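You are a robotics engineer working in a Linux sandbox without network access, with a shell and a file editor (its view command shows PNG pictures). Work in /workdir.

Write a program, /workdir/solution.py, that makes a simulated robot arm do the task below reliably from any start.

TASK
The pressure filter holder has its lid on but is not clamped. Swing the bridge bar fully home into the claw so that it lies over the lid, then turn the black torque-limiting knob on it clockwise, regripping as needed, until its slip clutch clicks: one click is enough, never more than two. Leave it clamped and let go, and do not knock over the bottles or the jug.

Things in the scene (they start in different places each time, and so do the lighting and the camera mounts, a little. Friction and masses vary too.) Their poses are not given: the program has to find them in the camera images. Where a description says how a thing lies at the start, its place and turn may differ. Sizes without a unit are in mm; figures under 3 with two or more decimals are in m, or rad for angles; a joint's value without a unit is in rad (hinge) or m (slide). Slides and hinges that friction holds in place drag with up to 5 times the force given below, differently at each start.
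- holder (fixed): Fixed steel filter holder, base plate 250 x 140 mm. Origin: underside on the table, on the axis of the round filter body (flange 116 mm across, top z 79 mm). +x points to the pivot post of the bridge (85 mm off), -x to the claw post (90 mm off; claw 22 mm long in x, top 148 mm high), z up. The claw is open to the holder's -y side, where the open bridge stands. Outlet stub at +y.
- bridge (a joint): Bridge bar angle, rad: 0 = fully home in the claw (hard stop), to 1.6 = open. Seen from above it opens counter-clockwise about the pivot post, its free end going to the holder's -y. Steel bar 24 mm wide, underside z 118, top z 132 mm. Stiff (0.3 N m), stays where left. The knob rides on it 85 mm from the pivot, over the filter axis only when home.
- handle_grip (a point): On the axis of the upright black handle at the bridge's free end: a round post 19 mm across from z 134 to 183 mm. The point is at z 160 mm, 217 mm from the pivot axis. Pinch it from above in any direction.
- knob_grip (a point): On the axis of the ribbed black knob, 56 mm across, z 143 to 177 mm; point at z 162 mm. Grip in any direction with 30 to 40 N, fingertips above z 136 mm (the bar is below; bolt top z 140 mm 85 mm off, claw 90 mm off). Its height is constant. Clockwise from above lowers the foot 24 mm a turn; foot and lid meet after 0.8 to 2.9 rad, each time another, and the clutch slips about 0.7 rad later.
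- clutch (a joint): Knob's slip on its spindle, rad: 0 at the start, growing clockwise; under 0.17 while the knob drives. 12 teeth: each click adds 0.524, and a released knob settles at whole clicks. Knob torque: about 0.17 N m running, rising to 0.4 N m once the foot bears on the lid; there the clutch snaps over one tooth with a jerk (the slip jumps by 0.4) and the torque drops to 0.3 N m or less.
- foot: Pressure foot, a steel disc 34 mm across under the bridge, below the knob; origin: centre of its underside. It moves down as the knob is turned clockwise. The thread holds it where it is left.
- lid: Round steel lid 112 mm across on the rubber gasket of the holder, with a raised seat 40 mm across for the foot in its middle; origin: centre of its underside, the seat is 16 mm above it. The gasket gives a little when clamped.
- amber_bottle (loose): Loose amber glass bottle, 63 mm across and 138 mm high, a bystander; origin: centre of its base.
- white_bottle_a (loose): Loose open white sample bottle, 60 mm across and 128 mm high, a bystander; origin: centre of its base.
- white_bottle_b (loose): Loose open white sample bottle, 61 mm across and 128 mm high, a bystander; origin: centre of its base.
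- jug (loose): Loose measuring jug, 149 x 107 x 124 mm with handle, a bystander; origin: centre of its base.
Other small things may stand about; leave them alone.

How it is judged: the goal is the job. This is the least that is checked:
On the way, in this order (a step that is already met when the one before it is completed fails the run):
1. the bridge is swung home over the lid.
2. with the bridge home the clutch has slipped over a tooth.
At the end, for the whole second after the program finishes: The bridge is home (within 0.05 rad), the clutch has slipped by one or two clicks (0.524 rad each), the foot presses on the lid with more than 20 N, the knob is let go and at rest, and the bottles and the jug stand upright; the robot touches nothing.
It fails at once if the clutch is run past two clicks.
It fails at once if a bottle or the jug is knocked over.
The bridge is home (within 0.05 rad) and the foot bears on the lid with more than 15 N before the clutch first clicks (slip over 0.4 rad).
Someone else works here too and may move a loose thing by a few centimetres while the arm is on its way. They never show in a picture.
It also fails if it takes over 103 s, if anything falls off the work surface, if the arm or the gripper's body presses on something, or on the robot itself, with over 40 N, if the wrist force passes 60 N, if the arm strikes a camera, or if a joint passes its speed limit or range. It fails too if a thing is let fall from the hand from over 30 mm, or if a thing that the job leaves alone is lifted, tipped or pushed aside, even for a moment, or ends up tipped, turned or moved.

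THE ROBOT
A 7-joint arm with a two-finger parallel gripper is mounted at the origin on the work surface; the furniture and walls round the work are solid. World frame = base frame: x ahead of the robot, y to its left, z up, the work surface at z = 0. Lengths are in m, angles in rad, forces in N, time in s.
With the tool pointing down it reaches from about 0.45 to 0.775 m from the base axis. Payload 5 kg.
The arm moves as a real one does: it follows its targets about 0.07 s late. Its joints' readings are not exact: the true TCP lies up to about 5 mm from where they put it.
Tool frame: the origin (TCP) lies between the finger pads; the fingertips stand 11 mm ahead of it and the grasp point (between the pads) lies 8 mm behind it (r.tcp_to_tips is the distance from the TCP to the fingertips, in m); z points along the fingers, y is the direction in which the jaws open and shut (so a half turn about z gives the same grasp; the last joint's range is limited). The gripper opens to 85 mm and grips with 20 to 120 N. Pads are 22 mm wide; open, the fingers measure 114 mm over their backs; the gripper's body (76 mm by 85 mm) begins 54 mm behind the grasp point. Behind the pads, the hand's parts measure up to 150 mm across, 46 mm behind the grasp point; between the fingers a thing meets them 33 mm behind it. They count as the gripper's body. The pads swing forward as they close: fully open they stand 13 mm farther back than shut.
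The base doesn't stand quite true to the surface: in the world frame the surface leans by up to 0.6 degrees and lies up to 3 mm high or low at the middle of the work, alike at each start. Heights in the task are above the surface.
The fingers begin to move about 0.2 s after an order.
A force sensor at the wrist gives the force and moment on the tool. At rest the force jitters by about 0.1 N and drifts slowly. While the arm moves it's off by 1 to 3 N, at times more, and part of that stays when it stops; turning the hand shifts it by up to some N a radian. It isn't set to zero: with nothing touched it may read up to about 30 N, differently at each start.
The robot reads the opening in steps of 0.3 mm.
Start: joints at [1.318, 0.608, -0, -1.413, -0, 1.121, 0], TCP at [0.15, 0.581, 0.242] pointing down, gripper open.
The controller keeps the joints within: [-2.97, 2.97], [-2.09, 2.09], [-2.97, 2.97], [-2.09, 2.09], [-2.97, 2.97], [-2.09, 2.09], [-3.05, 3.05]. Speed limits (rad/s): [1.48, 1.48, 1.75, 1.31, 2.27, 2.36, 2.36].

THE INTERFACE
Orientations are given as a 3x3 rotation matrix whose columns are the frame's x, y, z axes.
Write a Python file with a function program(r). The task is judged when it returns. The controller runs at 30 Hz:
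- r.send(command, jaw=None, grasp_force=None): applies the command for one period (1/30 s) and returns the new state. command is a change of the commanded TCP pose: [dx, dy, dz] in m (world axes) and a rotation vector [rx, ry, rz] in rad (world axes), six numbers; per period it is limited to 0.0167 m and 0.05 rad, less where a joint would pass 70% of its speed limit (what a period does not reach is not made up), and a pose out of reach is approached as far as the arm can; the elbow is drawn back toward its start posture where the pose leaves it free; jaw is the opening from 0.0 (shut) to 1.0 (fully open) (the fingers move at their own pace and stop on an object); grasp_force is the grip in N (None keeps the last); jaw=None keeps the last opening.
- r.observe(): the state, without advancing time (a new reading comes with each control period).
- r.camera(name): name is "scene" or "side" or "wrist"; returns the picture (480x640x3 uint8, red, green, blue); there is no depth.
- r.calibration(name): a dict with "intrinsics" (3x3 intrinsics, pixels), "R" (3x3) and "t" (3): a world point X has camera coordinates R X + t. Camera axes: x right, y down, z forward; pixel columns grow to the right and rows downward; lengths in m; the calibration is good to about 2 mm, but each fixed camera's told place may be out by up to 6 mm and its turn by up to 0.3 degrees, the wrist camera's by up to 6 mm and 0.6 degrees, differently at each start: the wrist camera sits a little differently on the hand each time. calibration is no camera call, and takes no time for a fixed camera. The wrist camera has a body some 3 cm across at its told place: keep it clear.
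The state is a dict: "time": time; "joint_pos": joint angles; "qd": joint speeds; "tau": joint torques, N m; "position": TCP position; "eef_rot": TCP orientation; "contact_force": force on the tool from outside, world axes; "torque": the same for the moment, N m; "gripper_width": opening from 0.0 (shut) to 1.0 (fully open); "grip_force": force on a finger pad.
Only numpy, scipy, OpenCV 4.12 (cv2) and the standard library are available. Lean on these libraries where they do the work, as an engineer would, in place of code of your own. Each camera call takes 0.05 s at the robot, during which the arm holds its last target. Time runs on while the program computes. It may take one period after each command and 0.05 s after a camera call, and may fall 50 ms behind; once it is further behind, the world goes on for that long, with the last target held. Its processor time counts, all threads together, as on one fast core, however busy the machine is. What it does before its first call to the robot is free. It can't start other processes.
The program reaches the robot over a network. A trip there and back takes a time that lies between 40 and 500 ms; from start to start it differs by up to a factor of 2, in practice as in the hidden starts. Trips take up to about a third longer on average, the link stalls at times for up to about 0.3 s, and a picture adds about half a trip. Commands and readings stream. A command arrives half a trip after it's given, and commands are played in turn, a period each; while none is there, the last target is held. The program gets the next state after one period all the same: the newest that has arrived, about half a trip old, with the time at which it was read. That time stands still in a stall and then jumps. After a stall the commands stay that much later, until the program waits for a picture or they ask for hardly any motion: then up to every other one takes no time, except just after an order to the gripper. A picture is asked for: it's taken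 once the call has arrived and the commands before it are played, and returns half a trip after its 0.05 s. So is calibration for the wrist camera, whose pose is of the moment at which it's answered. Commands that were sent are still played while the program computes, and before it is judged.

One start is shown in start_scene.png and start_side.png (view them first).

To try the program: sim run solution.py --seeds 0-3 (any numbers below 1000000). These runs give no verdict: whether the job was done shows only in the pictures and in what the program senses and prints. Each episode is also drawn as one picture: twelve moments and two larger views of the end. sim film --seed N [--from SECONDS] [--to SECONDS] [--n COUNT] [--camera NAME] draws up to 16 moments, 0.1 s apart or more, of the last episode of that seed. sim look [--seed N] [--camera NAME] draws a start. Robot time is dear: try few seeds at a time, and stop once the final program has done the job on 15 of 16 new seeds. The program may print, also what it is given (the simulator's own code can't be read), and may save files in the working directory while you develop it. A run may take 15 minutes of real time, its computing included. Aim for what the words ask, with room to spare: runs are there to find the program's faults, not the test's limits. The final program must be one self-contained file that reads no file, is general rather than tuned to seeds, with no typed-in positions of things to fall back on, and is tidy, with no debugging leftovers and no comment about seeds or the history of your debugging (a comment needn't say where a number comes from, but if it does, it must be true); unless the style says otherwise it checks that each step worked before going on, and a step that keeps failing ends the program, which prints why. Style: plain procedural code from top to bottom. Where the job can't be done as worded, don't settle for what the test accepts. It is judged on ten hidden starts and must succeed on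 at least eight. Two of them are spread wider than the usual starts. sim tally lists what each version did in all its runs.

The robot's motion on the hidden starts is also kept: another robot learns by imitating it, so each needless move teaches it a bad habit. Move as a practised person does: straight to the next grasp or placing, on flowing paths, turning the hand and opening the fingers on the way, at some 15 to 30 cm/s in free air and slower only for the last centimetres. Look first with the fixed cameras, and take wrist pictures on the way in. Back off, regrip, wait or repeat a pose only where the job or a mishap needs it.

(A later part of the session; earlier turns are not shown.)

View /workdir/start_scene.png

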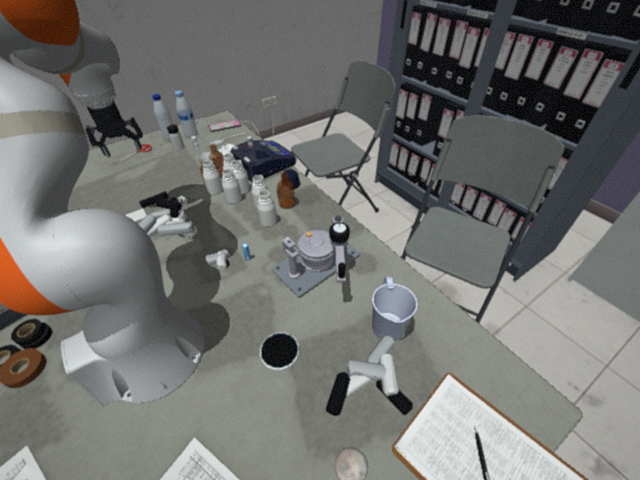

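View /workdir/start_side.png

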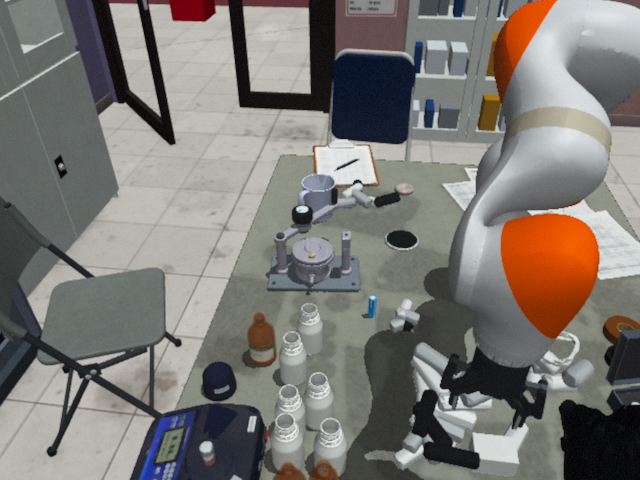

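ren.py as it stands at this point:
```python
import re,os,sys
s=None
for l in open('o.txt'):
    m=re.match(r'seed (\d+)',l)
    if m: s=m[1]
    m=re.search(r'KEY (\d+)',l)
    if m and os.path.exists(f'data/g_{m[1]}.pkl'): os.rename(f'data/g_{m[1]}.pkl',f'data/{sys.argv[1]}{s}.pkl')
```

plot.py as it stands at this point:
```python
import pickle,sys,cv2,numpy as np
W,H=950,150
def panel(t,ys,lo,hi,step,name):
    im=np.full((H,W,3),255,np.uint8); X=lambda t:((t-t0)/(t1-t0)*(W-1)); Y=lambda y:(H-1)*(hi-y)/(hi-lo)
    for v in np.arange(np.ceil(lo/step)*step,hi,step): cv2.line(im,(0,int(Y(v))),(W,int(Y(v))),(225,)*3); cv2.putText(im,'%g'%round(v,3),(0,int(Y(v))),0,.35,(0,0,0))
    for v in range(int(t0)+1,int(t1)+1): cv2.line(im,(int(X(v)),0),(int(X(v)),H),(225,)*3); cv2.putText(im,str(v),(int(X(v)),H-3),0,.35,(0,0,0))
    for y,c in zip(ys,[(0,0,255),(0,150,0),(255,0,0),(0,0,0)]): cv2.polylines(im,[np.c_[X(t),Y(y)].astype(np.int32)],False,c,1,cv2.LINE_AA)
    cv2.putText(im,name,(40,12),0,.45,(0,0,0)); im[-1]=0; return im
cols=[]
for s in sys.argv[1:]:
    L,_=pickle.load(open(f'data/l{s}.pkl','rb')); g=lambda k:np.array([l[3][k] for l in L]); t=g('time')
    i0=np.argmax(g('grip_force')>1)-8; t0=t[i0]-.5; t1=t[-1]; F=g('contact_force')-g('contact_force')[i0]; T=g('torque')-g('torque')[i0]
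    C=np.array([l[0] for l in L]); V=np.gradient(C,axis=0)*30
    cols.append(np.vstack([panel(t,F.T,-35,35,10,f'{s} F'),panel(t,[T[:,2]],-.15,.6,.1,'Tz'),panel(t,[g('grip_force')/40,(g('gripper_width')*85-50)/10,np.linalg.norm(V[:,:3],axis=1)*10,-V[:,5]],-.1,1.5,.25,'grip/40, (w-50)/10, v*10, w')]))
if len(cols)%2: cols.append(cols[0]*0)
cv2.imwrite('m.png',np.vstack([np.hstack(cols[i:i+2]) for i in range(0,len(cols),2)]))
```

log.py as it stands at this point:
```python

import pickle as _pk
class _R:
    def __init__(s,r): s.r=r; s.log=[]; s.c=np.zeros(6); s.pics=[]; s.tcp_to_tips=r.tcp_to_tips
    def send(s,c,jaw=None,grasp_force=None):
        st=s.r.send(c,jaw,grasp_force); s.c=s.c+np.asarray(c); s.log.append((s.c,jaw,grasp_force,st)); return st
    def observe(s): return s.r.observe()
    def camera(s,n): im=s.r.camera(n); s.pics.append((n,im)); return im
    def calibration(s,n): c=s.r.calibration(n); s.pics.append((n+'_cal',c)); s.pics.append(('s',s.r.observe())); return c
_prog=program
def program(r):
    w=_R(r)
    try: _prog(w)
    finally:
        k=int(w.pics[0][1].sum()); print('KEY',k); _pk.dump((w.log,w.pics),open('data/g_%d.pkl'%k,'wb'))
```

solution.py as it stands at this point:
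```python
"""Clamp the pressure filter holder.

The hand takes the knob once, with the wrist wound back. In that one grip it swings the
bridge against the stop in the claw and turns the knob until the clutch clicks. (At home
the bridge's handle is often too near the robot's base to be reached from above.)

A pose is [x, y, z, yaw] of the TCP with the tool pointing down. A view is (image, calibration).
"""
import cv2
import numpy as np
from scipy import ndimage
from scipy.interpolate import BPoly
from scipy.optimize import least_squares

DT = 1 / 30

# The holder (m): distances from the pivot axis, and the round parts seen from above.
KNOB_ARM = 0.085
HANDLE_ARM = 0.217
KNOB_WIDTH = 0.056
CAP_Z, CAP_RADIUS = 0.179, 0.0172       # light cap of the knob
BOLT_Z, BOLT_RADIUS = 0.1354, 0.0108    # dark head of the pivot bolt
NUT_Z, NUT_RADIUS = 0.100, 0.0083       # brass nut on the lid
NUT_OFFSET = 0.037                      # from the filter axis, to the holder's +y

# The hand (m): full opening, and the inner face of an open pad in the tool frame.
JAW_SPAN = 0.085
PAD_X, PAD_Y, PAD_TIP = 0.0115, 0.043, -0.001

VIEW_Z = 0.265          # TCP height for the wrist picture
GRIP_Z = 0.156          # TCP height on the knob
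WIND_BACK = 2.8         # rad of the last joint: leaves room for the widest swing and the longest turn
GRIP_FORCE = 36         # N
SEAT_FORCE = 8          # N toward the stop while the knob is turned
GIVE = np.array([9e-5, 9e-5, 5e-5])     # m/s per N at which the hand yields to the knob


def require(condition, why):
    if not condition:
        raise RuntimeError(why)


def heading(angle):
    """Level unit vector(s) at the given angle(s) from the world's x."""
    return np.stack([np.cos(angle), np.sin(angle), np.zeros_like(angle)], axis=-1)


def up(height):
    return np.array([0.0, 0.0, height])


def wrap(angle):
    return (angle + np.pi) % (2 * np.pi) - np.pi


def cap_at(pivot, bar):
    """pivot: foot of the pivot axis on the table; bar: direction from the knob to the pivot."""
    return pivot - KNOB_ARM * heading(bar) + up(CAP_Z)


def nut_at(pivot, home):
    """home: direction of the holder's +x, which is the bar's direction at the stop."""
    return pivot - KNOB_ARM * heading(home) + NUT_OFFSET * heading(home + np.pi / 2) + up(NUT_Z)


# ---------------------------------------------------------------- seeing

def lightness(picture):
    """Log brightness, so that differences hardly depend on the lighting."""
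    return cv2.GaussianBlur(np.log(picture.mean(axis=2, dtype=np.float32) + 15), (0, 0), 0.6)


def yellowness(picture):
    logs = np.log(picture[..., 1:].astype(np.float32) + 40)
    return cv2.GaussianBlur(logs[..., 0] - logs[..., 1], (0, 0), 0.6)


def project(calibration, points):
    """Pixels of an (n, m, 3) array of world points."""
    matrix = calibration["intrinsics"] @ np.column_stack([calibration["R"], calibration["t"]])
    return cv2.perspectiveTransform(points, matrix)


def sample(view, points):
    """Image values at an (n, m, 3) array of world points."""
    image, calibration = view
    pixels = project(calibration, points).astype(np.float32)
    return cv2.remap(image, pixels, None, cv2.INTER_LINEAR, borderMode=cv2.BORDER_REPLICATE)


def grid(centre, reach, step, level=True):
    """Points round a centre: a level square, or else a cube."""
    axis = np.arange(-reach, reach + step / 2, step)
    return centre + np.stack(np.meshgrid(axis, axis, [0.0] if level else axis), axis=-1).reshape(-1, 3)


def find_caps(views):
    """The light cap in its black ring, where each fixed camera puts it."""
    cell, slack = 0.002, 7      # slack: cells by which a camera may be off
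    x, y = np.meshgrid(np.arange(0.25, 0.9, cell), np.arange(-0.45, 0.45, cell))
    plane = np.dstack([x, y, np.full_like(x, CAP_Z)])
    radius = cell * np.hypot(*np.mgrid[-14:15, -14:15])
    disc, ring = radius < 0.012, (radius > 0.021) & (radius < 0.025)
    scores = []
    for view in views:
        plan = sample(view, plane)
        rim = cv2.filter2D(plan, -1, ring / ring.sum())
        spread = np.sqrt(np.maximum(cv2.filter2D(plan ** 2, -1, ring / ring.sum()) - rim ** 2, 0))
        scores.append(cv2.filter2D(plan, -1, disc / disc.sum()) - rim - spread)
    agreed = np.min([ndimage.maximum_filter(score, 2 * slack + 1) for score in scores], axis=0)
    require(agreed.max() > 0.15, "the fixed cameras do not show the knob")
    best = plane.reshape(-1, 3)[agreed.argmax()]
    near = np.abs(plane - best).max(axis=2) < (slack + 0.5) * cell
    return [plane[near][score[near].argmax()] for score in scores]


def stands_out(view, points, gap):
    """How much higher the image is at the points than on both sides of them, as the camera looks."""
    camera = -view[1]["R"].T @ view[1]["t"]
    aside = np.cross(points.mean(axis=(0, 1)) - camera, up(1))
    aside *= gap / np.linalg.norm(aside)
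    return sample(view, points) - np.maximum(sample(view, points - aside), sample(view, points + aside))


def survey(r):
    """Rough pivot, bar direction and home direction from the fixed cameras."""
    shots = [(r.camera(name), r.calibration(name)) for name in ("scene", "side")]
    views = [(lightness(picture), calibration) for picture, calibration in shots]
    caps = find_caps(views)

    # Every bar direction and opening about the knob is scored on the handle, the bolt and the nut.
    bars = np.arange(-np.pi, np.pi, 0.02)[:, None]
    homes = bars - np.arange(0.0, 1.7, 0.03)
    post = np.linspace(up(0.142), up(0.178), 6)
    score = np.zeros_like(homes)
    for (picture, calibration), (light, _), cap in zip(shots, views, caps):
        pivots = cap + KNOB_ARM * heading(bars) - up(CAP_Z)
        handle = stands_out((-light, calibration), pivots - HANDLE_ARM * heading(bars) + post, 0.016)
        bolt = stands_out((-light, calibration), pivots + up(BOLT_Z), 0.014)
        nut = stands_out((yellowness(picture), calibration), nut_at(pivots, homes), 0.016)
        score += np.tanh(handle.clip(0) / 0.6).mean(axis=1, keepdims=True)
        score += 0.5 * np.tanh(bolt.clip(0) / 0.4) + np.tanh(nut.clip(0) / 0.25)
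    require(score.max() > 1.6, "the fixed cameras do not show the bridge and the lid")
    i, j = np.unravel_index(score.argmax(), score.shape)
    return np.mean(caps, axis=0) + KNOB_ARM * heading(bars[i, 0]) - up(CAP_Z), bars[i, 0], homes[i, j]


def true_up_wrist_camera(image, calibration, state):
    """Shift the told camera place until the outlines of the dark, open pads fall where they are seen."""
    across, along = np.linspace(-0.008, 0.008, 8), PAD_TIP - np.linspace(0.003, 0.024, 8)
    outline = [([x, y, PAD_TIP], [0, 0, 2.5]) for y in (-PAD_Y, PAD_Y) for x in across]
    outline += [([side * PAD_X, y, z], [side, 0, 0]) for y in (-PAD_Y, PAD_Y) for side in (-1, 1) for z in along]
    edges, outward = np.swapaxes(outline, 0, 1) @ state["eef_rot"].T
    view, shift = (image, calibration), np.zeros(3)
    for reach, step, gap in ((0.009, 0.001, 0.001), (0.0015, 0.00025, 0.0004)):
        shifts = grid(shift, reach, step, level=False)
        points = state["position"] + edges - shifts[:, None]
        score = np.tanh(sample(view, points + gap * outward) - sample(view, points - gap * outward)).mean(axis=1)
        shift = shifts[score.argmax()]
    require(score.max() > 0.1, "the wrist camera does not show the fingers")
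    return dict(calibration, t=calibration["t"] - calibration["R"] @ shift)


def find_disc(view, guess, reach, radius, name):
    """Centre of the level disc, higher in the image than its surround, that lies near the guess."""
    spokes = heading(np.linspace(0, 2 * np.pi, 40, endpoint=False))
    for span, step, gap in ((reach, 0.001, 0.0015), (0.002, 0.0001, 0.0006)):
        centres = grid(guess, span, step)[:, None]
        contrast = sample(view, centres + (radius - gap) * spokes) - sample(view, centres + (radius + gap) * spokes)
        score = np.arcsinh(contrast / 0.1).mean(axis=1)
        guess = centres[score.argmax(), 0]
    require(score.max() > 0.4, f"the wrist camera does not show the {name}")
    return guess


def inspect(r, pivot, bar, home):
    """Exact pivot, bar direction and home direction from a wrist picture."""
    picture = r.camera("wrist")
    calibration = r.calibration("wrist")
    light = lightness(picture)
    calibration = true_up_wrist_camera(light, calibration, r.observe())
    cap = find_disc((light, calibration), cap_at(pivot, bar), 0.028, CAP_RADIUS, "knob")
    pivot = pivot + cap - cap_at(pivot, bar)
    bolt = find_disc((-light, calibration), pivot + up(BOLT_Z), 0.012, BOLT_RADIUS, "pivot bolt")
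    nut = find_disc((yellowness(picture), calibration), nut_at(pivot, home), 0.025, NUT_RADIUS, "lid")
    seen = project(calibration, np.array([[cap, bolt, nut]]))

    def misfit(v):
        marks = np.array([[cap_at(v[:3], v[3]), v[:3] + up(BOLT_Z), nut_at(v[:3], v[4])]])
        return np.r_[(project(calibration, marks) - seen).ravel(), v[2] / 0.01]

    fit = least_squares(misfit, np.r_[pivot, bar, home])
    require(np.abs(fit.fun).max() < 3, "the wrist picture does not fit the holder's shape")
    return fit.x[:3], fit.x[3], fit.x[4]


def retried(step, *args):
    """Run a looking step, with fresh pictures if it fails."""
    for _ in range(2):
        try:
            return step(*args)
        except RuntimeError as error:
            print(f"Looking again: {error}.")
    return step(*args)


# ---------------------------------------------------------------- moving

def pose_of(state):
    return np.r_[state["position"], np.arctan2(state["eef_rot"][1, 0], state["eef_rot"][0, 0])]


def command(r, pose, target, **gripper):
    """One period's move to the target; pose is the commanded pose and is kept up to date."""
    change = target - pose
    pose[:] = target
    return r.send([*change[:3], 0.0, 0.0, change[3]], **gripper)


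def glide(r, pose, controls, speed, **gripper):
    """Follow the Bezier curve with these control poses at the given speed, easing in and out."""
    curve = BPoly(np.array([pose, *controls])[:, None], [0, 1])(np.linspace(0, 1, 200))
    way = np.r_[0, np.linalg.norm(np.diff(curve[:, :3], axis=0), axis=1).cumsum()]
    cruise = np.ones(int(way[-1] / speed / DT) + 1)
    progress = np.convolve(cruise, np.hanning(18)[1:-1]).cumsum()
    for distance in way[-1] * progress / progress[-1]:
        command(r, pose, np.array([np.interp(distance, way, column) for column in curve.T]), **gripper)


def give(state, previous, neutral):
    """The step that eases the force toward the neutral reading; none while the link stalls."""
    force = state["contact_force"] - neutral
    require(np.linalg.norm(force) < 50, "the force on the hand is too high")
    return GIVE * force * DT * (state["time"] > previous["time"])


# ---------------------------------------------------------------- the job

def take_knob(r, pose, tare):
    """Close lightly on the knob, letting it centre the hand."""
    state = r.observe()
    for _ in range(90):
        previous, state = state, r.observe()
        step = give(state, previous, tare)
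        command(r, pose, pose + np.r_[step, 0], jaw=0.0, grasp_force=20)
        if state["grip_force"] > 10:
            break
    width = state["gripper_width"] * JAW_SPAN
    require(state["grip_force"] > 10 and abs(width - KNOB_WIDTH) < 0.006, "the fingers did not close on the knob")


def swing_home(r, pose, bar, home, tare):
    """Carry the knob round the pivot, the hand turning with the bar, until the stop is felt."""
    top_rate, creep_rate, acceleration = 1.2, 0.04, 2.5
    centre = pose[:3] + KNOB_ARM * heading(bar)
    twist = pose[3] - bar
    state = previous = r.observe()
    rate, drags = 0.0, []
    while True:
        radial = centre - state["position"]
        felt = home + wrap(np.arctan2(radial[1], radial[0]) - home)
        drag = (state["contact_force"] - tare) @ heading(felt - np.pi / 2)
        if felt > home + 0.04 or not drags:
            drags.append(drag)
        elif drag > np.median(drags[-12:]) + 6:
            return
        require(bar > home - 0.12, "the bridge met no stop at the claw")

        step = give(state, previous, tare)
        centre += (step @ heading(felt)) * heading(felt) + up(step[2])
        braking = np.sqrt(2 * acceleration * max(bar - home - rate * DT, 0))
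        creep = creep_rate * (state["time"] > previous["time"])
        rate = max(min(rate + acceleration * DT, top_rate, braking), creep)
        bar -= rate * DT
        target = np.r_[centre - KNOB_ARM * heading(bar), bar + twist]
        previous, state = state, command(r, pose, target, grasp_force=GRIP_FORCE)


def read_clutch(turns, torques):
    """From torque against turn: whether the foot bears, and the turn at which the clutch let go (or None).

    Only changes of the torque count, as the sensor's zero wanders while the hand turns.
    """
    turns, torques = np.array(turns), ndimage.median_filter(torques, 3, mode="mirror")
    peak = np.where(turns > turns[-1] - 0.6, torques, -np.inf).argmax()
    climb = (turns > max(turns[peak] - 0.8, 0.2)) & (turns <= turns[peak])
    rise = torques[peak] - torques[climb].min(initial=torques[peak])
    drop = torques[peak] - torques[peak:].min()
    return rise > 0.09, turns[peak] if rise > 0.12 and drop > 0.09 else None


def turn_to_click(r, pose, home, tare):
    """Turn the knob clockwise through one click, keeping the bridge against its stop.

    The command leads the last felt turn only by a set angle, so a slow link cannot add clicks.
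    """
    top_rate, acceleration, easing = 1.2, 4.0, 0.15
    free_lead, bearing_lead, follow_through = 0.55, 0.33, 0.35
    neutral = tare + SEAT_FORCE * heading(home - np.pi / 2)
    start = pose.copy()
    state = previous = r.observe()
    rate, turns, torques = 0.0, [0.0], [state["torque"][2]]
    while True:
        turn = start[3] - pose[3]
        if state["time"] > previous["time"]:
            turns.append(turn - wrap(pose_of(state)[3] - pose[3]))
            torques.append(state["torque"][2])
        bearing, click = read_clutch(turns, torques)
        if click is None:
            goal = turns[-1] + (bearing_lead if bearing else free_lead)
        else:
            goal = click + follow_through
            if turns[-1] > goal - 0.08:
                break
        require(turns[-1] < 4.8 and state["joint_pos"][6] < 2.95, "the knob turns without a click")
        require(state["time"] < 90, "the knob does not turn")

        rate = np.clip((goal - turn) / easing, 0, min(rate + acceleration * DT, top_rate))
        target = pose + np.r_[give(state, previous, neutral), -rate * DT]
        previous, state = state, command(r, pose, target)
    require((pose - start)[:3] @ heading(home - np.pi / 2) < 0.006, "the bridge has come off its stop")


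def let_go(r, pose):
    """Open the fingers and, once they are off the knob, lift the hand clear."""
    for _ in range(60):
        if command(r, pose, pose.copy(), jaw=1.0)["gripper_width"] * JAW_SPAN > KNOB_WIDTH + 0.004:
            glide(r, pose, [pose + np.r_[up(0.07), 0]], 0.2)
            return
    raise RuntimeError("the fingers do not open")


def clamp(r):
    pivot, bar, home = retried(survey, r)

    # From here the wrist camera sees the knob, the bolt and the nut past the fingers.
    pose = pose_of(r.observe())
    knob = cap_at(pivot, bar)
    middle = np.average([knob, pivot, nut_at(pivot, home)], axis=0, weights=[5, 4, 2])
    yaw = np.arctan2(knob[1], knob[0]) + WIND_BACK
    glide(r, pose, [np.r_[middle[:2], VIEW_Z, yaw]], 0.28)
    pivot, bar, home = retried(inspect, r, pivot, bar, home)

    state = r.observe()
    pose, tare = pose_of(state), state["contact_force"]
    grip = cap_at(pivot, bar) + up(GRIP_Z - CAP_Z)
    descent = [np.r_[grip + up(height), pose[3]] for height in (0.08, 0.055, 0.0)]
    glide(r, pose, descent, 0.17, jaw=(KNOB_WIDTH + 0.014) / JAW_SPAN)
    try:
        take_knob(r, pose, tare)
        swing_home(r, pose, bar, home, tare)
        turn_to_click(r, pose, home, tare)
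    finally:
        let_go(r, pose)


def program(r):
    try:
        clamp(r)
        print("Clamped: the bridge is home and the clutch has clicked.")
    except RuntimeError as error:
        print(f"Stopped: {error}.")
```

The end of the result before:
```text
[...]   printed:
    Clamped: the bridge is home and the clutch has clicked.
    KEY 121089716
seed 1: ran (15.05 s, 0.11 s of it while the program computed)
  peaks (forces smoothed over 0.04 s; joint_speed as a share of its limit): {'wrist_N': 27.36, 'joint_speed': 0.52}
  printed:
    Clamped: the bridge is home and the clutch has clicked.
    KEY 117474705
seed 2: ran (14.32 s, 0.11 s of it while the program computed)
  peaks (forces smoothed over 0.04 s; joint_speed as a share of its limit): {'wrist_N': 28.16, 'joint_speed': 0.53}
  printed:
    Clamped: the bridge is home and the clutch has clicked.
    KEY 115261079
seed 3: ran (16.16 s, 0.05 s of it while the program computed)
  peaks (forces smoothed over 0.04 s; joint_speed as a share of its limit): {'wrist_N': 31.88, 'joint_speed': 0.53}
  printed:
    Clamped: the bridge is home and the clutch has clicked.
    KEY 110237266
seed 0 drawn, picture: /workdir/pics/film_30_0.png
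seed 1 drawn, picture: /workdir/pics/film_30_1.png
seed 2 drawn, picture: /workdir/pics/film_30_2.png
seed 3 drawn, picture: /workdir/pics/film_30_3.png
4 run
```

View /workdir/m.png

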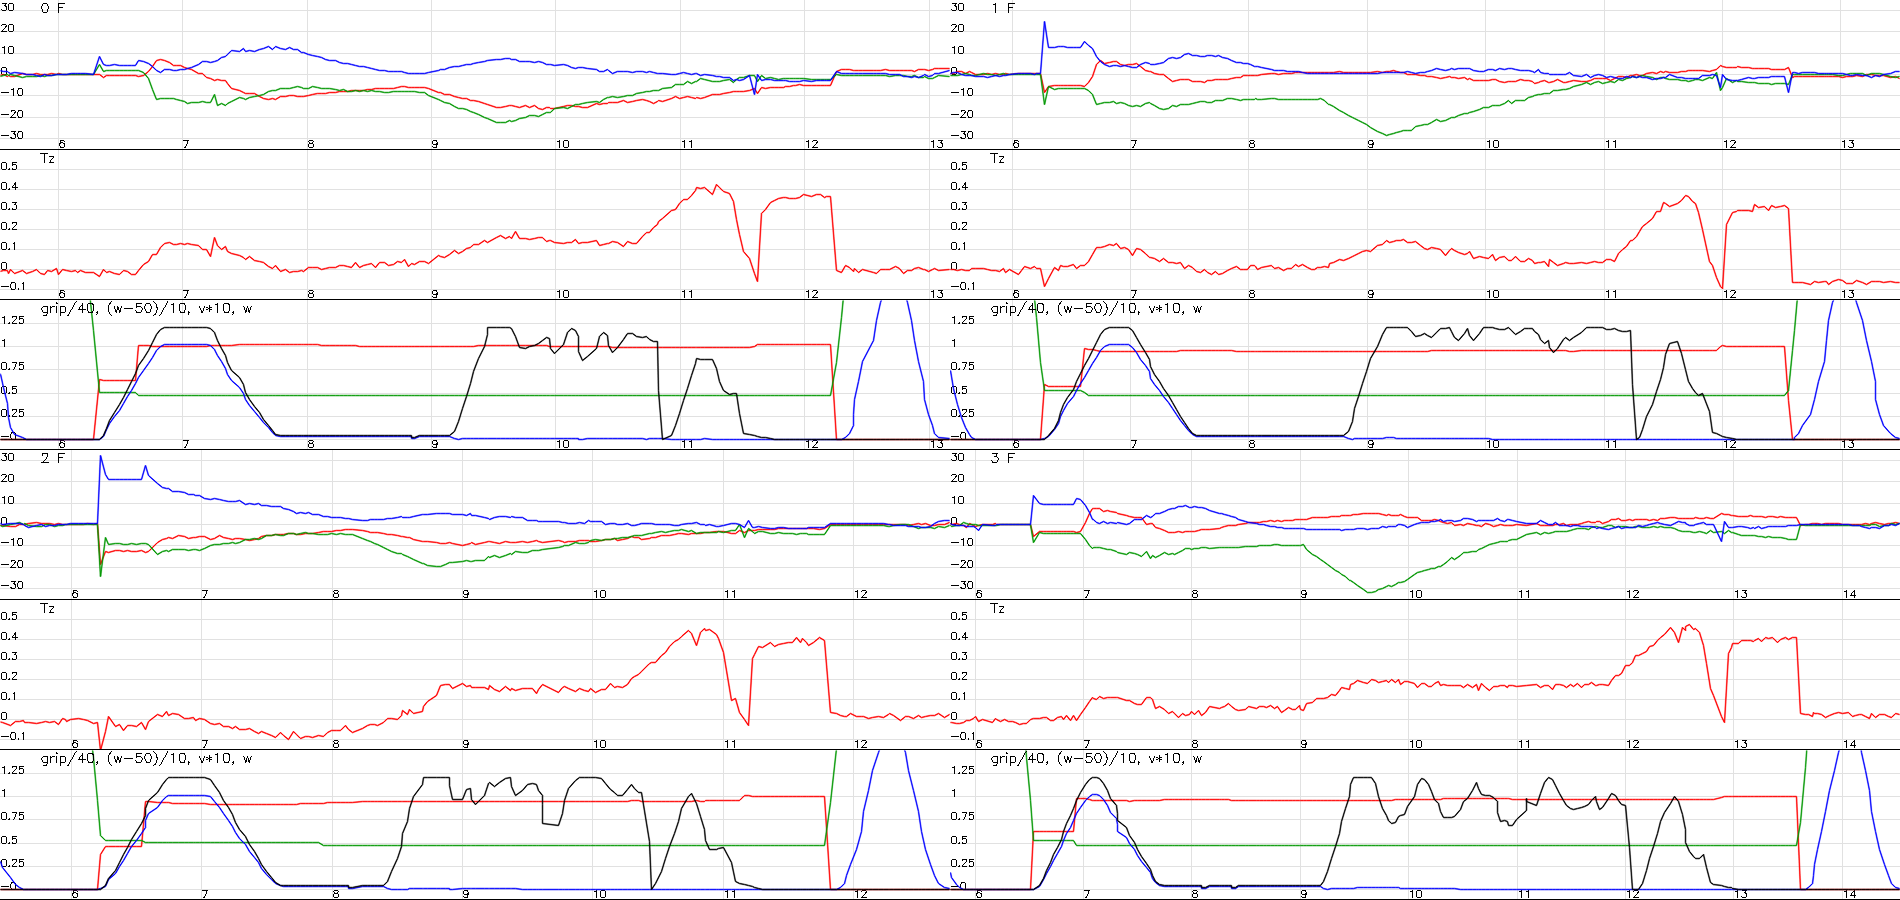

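```bash
cd /workdir; python3 - <<'E'
s=open('solution.py').read()
s=s.replace('''    top_rate, acceleration, easing = 1.2, 4.0, 0.15
    free_lead, bearing_lead, follow_through = 0.55, 0.33, 0.35
''','''    acceleration, follow_through = 3.0, 0.34
''').replace('''        if click is None:
            goal = turns[-1] + (bearing_lead if bearing else free_lead)
        else:
            goal = click + follow_through
            if turns[-1] > goal - 0.08:
                break
''','''        top_rate, lead = (0.55, 0.48) if bearing else (1.0, 0.8)
        goal = turns[-1] + lead if click is None else click + follow_through
        if click is not None and turn >= goal and turns[-1] > goal - 0.12:
            break
''').replace('''        rate = np.clip((goal - turn) / easing, 0, min(rate + acceleration * DT, top_rate))
''','''        braking = np.sqrt(2 * acceleration * max(goal - turn, 0))
        rate = min(np.clip(top_rate, rate - acceleration * DT, rate + acceleration * DT), braking)
''').replace('SEAT_FORCE = 8  ','SEAT_FORCE = 10 ')
open('solution.py','w').write(s)
E
cat > mk.py <<'E'
import sys
s=open('solution.py').read(); l=open('log.py').read()
s=s.replace('''        elif drag > np.median(drags[-12:]) + 6:
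''','''        elif drag > np.median(drags[-12:]) + 6:
            print('stop felt %.3f cmd %.3f drag %.1f'%(felt-home,bar-home,np.median(drags[-12:])))
''').replace('''    return fit.x[:3]''','''    print('fit',fit.x.round(3),'res %.2f'%np.abs(fit.fun).max())
    return fit.x[:3]''').replace('''    require((pose - start)''','''    print('click %.2f end %.2f'%(click,turn-click),((pose-start)[:3]*1e3).round(1),'q7 %.2f'%state['joint_pos'][6])
    require((pose - start)''')
if 'err' in sys.argv: s=s.replace('grip = cap_at(pivot, bar) + up(GRIP_Z - CAP_Z)','grip = cap_at(pivot, bar) + up(GRIP_Z - CAP_Z)+.003*heading(pose[3]-1.57)')
if 'lag' in sys.argv: l=l.replace('st)); return st','st)); return s.log[max(len(s.log)-10,0)][3]').replace('def observe(s): return s.r.observe()','def observe(s): return s.r.observe() if not s.log or s.r.observe()["time"]>s.log[-1][3]["time"]+.2 else s.log[max(len(s.log)-10,0)][3]')
open('dev.py','w').write(s+l)
E
python3 mk.py err; sim run dev.py --seeds 1-2 > o.txt; cat o.txt; python3 ren.py l; python3 mk.py lag; sim run dev.py --seeds 3-3 > o.txt; cat o.txt; python3 ren.py l;  python3 mk.py; sim run dev.py --seeds 5-5 > o.txt; cat o.txt; python3 ren.py l; python3 plot.py 1 2 3 5
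```

View /workdir/m.png

```text
seed 1: ran (9.47 s, 0.06 s of it while the program computed)
  peaks (forces smoothed over 0.04 s; joint_speed as a share of its limit): {'wrist_N': 58.11, 'joint_speed': 0.5}
  printed:
    fit [0.62  0.048 0.001 0.949 0.076] res 0.26
    Stopped: the force on the hand is too high.
    KEY 117474705
seed 2: ran (13.95 s, 0.11 s of it while the program computed)
  peaks (forces smoothed over 0.04 s; joint_speed as a share of its limit): {'wrist_N': 54.13, 'joint_speed': 0.53}
  printed:
    fit [ 0.648 -0.002  0.001  0.619 -0.384] res 0.13
    stop felt 0.040 cmd -0.012 drag 17.4
    click 2.16 end 0.34 [-3.6 -1.2  0.7] q7 0.49
    Clamped: the bridge is home and the clutch has clicked.
    KEY 115261079
seed 1 drawn, picture: /workdir/pics/film_32_1.png
seed 2 drawn, picture: /workdir/pics/film_32_2.png
2 run
seed 3: ran (17.39 s, 0.05 s of it while the program computed)
  peaks (forces smoothed over 0.04 s; joint_speed as a share of its limit): {'wrist_N': 41.22, 'joint_speed': 0.53}
  printed:
    fit [5.340e-01 4.900e-02 1.000e-03 1.048e+00 2.750e-01] res 0.08
    stop felt -0.026 cmd -0.064 drag 10.9
    click 2.61 end 0.35 [-0.1 -0.7 -0.4] q7 0.67
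    Clamped: the bridge is home and the clutch has clicked.
    KEY 110237266
seed 3 drawn, picture: /workdir/pics/film_33_3.png
1 run
seed 5: ran (15.42 s, 0.05 s of it while the program computed)
  peaks (forces smoothed over 0.04 s; joint_speed as a share of its limit): {'wrist_N': 27.38, 'joint_speed': 0.52}
  printed:
    fit [ 0.654 -0.082  0.001  0.171 -0.589] res 0.40
    stop felt -0.012 cmd -0.041 drag 12.1
    click 2.75 end 0.36 [-1.2 -0.8  0.1] q7 0.82
    Clamped: the bridge is home and the clutch has clicked.
    KEY 118522317
seed 5 drawn, picture: /workdir/pics/film_34_5.png
1 run
```

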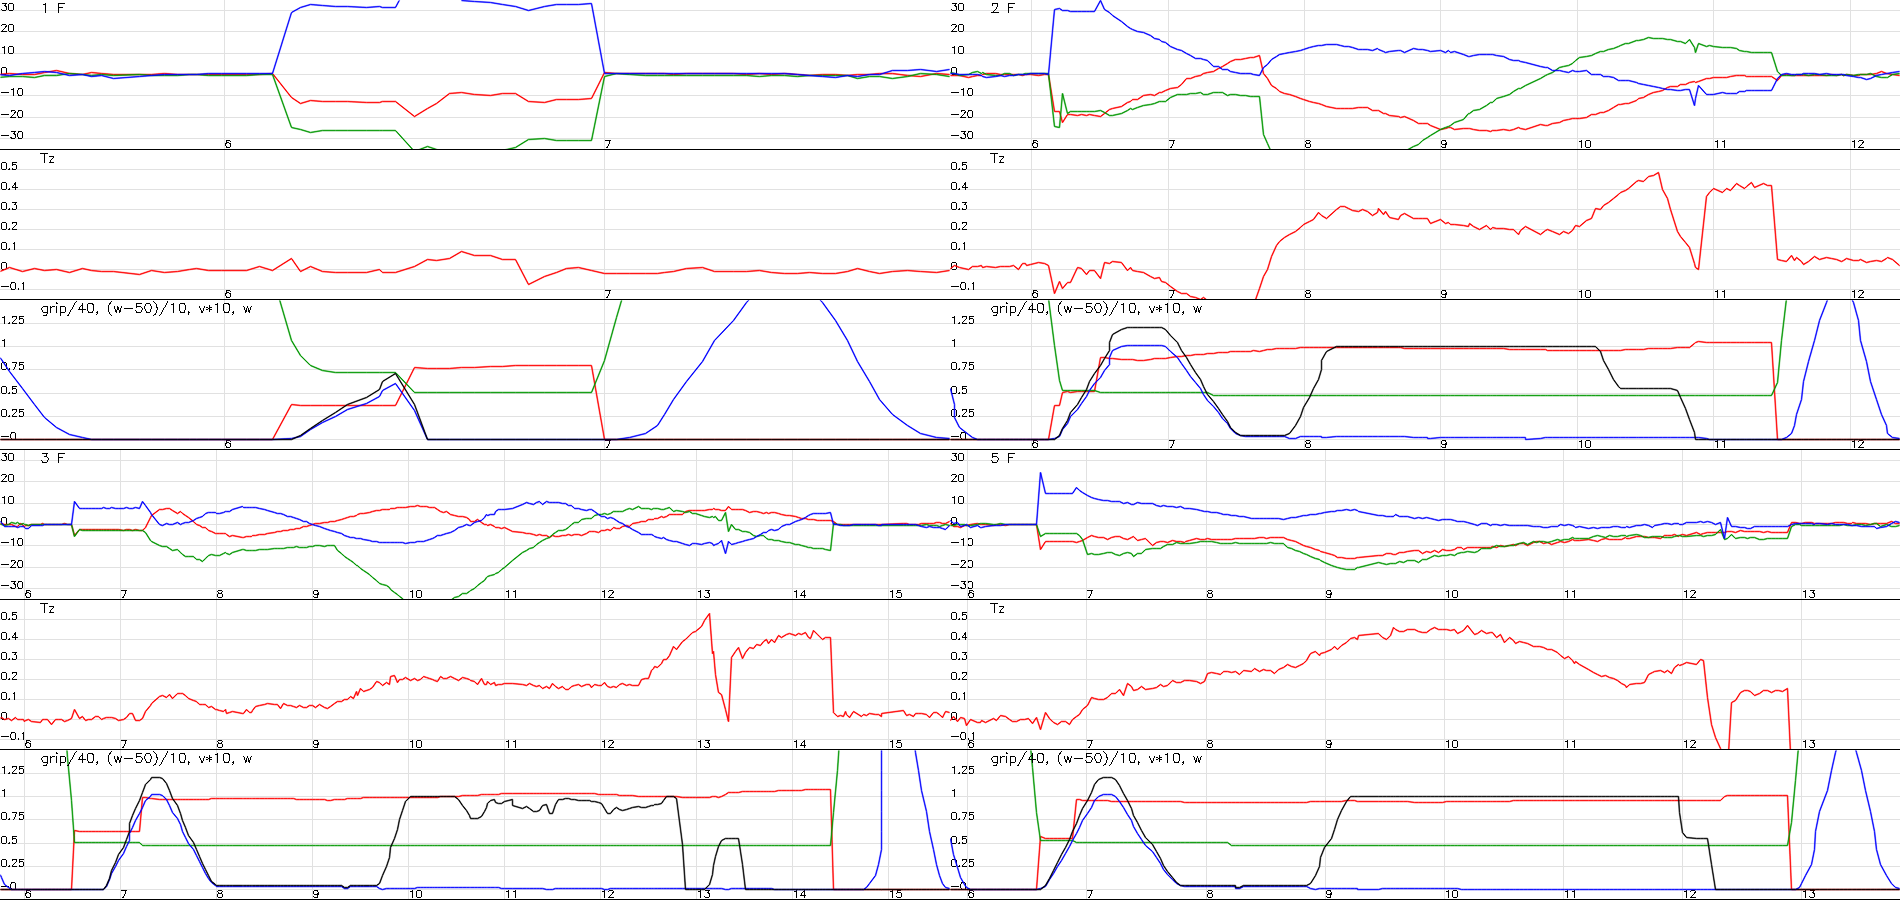

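```bash
cd /workdir; python3 - <<'E'
s=open('solution.py').read()
a=s.index('def give('); b=s.index('def let_go')
s=s[:a]+'''def give(state, previous, neutral):
    """The step that eases the force toward the neutral reading; none while the link stalls."""
    return GIVE * (state["contact_force"] - neutral) * DT * (state["time"] > previous["time"])


def load(state, tare):
    return np.linalg.norm(state["contact_force"] - tare)


# ---------------------------------------------------------------- the job

def take_knob(r, pose, tare):
    """Close lightly on the knob, letting it centre the hand."""
    state = previous = r.observe()
    for _ in range(150):
        target = pose + np.r_[give(state, previous, tare), 0]
        previous, state = state, command(r, pose, target, jaw=0.0, grasp_force=20)
        on_knob = state["grip_force"] > 10 and abs(state["gripper_width"] * JAW_SPAN - KNOB_WIDTH) < 0.004
        if on_knob and load(state, tare) < 22:
            return
    raise RuntimeError("the fingers did not settle on the knob")


def swing_home(r, pose, bar, home, tare):
    """Carry the knob round the pivot, the hand turning with the bar, until the stop is felt.

    Returns the force that holds the bridge against the stop.
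    """
    top_rate, creep_rate, acceleration = 1.2, 0.04, 2.5
    centre = pose[:3] + KNOB_ARM * heading(bar)
    twist = pose[3] - bar
    state = previous = r.observe()
    rate, drags = 0.0, [0.0]
    while bar > home - 0.12:
        require(load(state, tare) < FORCE_LIMIT, "the bridge is jammed")
        inward = centre - state["position"]
        felt = home + wrap(np.arctan2(inward[1], inward[0]) - home)
        drag = (state["contact_force"] - tare) @ heading(felt - np.pi / 2)
        seating = np.median(drags[-12:]) + STOP_FORCE
        if felt > home + 0.06:
            drags.append(drag)
        elif drag > seating:
            return seating

        step = give(state, previous, tare)
        centre += (step @ heading(felt)) * heading(felt) + up(step[2])
        braking = np.sqrt(2 * acceleration * max(bar - home - rate * DT, 0))
        creep = creep_rate * (state["time"] > previous["time"])
        rate = max(min(rate + acceleration * DT, top_rate, braking), creep)
        bar -= rate * DT
        target = np.r_[centre - KNOB_ARM * heading(bar), bar + twist]
        previous, state = state, command(r, pose, target, grasp_force=GRIP_FORCE)
    raise RuntimeError("the bridge met no stop at the claw")


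def torque_changes(turns, torques):
    """The torque's rise over the last 0.5 rad of turn and its drop over the last 0.25 rad.

    Only such changes count, as the sensor's zero wanders while the hand turns.
    """
    turns, torques = np.array(turns), np.array(torques)
    running = turns >= min(max(turns[-1] - 0.5, 0.2), turns[-1])    # the first 0.2 rad take up the slack
    return torques[-1] - torques[running].min(), torques[turns > turns[-1] - 0.25].max() - torques[-1]


def turn_to_click(r, pose, home, tare, seating):
    """Turn the knob clockwise through one click, keeping the bridge against its stop.

    The command leads the last felt turn by a set angle at most, so a slow link cannot add clicks.
    """
    free_rate, bearing_rate, acceleration = 0.9, 0.55, 4.0
    lead, follow_through = 0.55, 0.24
    outward = heading(home - np.pi / 2)
    start = pose.copy()
    state = previous = r.observe()
    turns, torques = [0.0], [state["torque"][2]]
    rate, slow_until, end = 0.0, 0.0, np.inf
    while turns[-1] < end - 0.1:
        require(load(state, tare) < FORCE_LIMIT and state["time"] < 90, "the knob is jammed")
        require(turns[-1] < 4.8 and state["joint_pos"][6] < 2.95, "the knob turns without a click")
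        require((pose - start)[:3] @ outward < 0.008, "the bridge has come off its stop")
        turn = start[3] - pose[3]
        turns.append(turn - wrap(pose_of(state)[3] - pose[3]))
        torques.append(state["torque"][2])
        rise, drop = torque_changes(turns, torques)
        if rise > BEARING_RISE:
            slow_until = turns[-1] + 0.4
        if drop > CLICK_DROP and end == np.inf:
            end = turns[-1] + follow_through

        wanted = bearing_rate if turns[-1] < slow_until else free_rate
        braking = np.sqrt(2 * acceleration * max(min(end, turns[-1] + lead) - turn, 0))
        rate = min(np.clip(wanted, rate - acceleration * DT, rate + acceleration * DT), braking)
        target = pose + np.r_[give(state, previous, tare + seating * outward), -rate * DT]
        previous, state = state, command(r, pose, target)


'''+s[b:]
s=s.replace('''        swing_home(r, pose, bar, home, tare)
        turn_to_click(r, pose, home, tare)''','''        seating = swing_home(r, pose, bar, home, tare)
        turn_to_click(r, pose, home, tare, seating)''')
a=s.index('SEAT_FORCE = '); b=s.index('\n\ndef require')
s=s[:a]+'''STOP_FORCE = 6          # N beyond the hinge's drag that tells the stop
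FORCE_LIMIT = 54        # N on the hand at which it lets go
BEARING_RISE = 0.10     # N m: the foot is probably on the lid
CLICK_DROP = 0.18       # N m: the clutch is going over a tooth
GIVE = np.array([8e-5, 8e-5, 4e-5])     # m/s per N at which the hand yields to the knob
'''+s[b:]
open('solution.py','w').write(s)
E
cat > mk.py <<'E'
import sys
s=open('solution.py').read(); l=open('log.py').read()
s=s.replace('''            return seating
''','''            print('stop felt %.3f cmd %.3f drag %.1f'%(felt-home,bar-home,np.median(drags[-12:])))
            return seating
''').replace('''    return fit.x[:3]''','''    print('fit',fit.x.round(3).tolist(),'res %.2f'%np.abs(fit.fun).max())
    return fit.x[:3]''')
l=l.replace('try: _prog(w)','try: _prog(w); [r.send([0]*6) for i in range(5)]; w.camera("wrist"); w.calibration("wrist")')
if 'err' in sys.argv: s=s.replace('grip = cap_at(pivot, bar) + up(GRIP_Z - CAP_Z)','grip = cap_at(pivot, bar) + up(GRIP_Z - CAP_Z)+.003*heading(pose[3]-1.57)')
if 'lag' in sys.argv: l=l.replace('st)); return st','st)); return s.log[max(len(s.log)-10,0)][3]').replace('def observe(s): return s.r.observe()','def observe(s): return s.r.observe() if not s.log or s.r.observe()["time"]>s.log[-1][3]["time"]+.2 else s.log[max(len(s.log)-10,0)][3]')
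open('dev.py','w').write(s+l)
E
sed -i 's/-.15,.6,.1/-.4,.8,.2/' plot.py
python3 mk.py; sim run dev.py --seeds 4-11 > o.txt; grep -v -e KEY -e drawn -e printed o.txt; python3 ren.py l; python3 plot.py 4 5 6 7 8 9 10 11
```

View /workdir/m.png

```text
seed 4: ran (16.1 s)
  peaks (forces smoothed over 0.04 s; joint_speed as a share of its limit): {'wrist_N': 24.27, 'joint_speed': 0.52}
    fit [0.688, -0.001, 0.001, 0.571, -0.434] res 0.39
    stop felt -0.017 cmd -0.042 drag 11.6
    Clamped: the bridge is home and the clutch has clicked.
seed 5: ran (16.4 s, 0.05 s of it while the program computed)
  peaks (forces smoothed over 0.04 s; joint_speed as a share of its limit): {'wrist_N': 28.21, 'joint_speed': 0.52}
    fit [0.654, -0.082, 0.001, 0.171, -0.589] res 0.40
    stop felt -0.012 cmd -0.041 drag 12.4
    Clamped: the bridge is home and the clutch has clicked.
seed 6: ran (16.31 s, 0.05 s of it while the program computed)
  peaks (forces smoothed over 0.04 s; joint_speed as a share of its limit): {'wrist_N': 26.38, 'joint_speed': 0.52}
    fit [0.671, 0.027, 0.001, 0.598, -0.197] res 0.42
    stop felt -0.018 cmd -0.045 drag 12.0
    Clamped: the bridge is home and the clutch has clicked.
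seed 7: ran (14.48 s)
  peaks (forces smoothed over 0.04 s; joint_speed as a share of its limit): {'wrist_N': 22.33, 'joint_speed': 0.52}
    fit [0.683, 0.099, 0.001, 0.815, -0.05] res 0.41
    stop felt -0.010 cmd -0.034 drag 9.4
    Clamped: the bridge is home and the clutch has clicked.
seed 8: ran (18.46 s, 0.05 s of it while the program computed)
  peaks (forces smoothed over 0.04 s; joint_speed as a share of its limit): {'wrist_N': 30.08, 'joint_speed': 0.54}
    fit [0.594, 0.036, 0.002, 0.71, -0.413] res 0.41
    stop felt -0.015 cmd -0.046 drag 12.8
    Clamped: the bridge is home and the clutch has clicked.
seed 9: ran (15.45 s)
  peaks (forces smoothed over 0.04 s; joint_speed as a share of its limit): {'wrist_N': 26.94, 'joint_speed': 0.52}
    fit [0.61, 0.028, 0.001, 1.141, 0.081] res 0.10
    stop felt -0.021 cmd -0.047 drag 13.0
    Clamped: the bridge is home and the clutch has clicked.
seed 10: ran (18.12 s, 0.05 s of it while the program computed)
  peaks (forces smoothed over 0.04 s; joint_speed as a share of its limit): {'wrist_N': 25.42, 'joint_speed': 0.52}
    fit [0.689, -0.049, 0.001, 0.569, -0.393] res 0.15
    stop felt -0.022 cmd -0.050 drag 8.2
    Clamped: the bridge is home and the clutch has clicked.
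seed 11: ran (16.3 s, 0.1 s of it while the program computed)
  peaks (forces smoothed over 0.04 s; joint_speed as a share of its limit): {'wrist_N': 31.32, 'joint_speed': 0.56}
    fit [0.592, 0.161, 0.002, 0.906, 0.105] res 0.44
    stop felt -0.015 cmd -0.046 drag 12.7
    Clamped: the bridge is home and the clutch has clicked.
8 run
```

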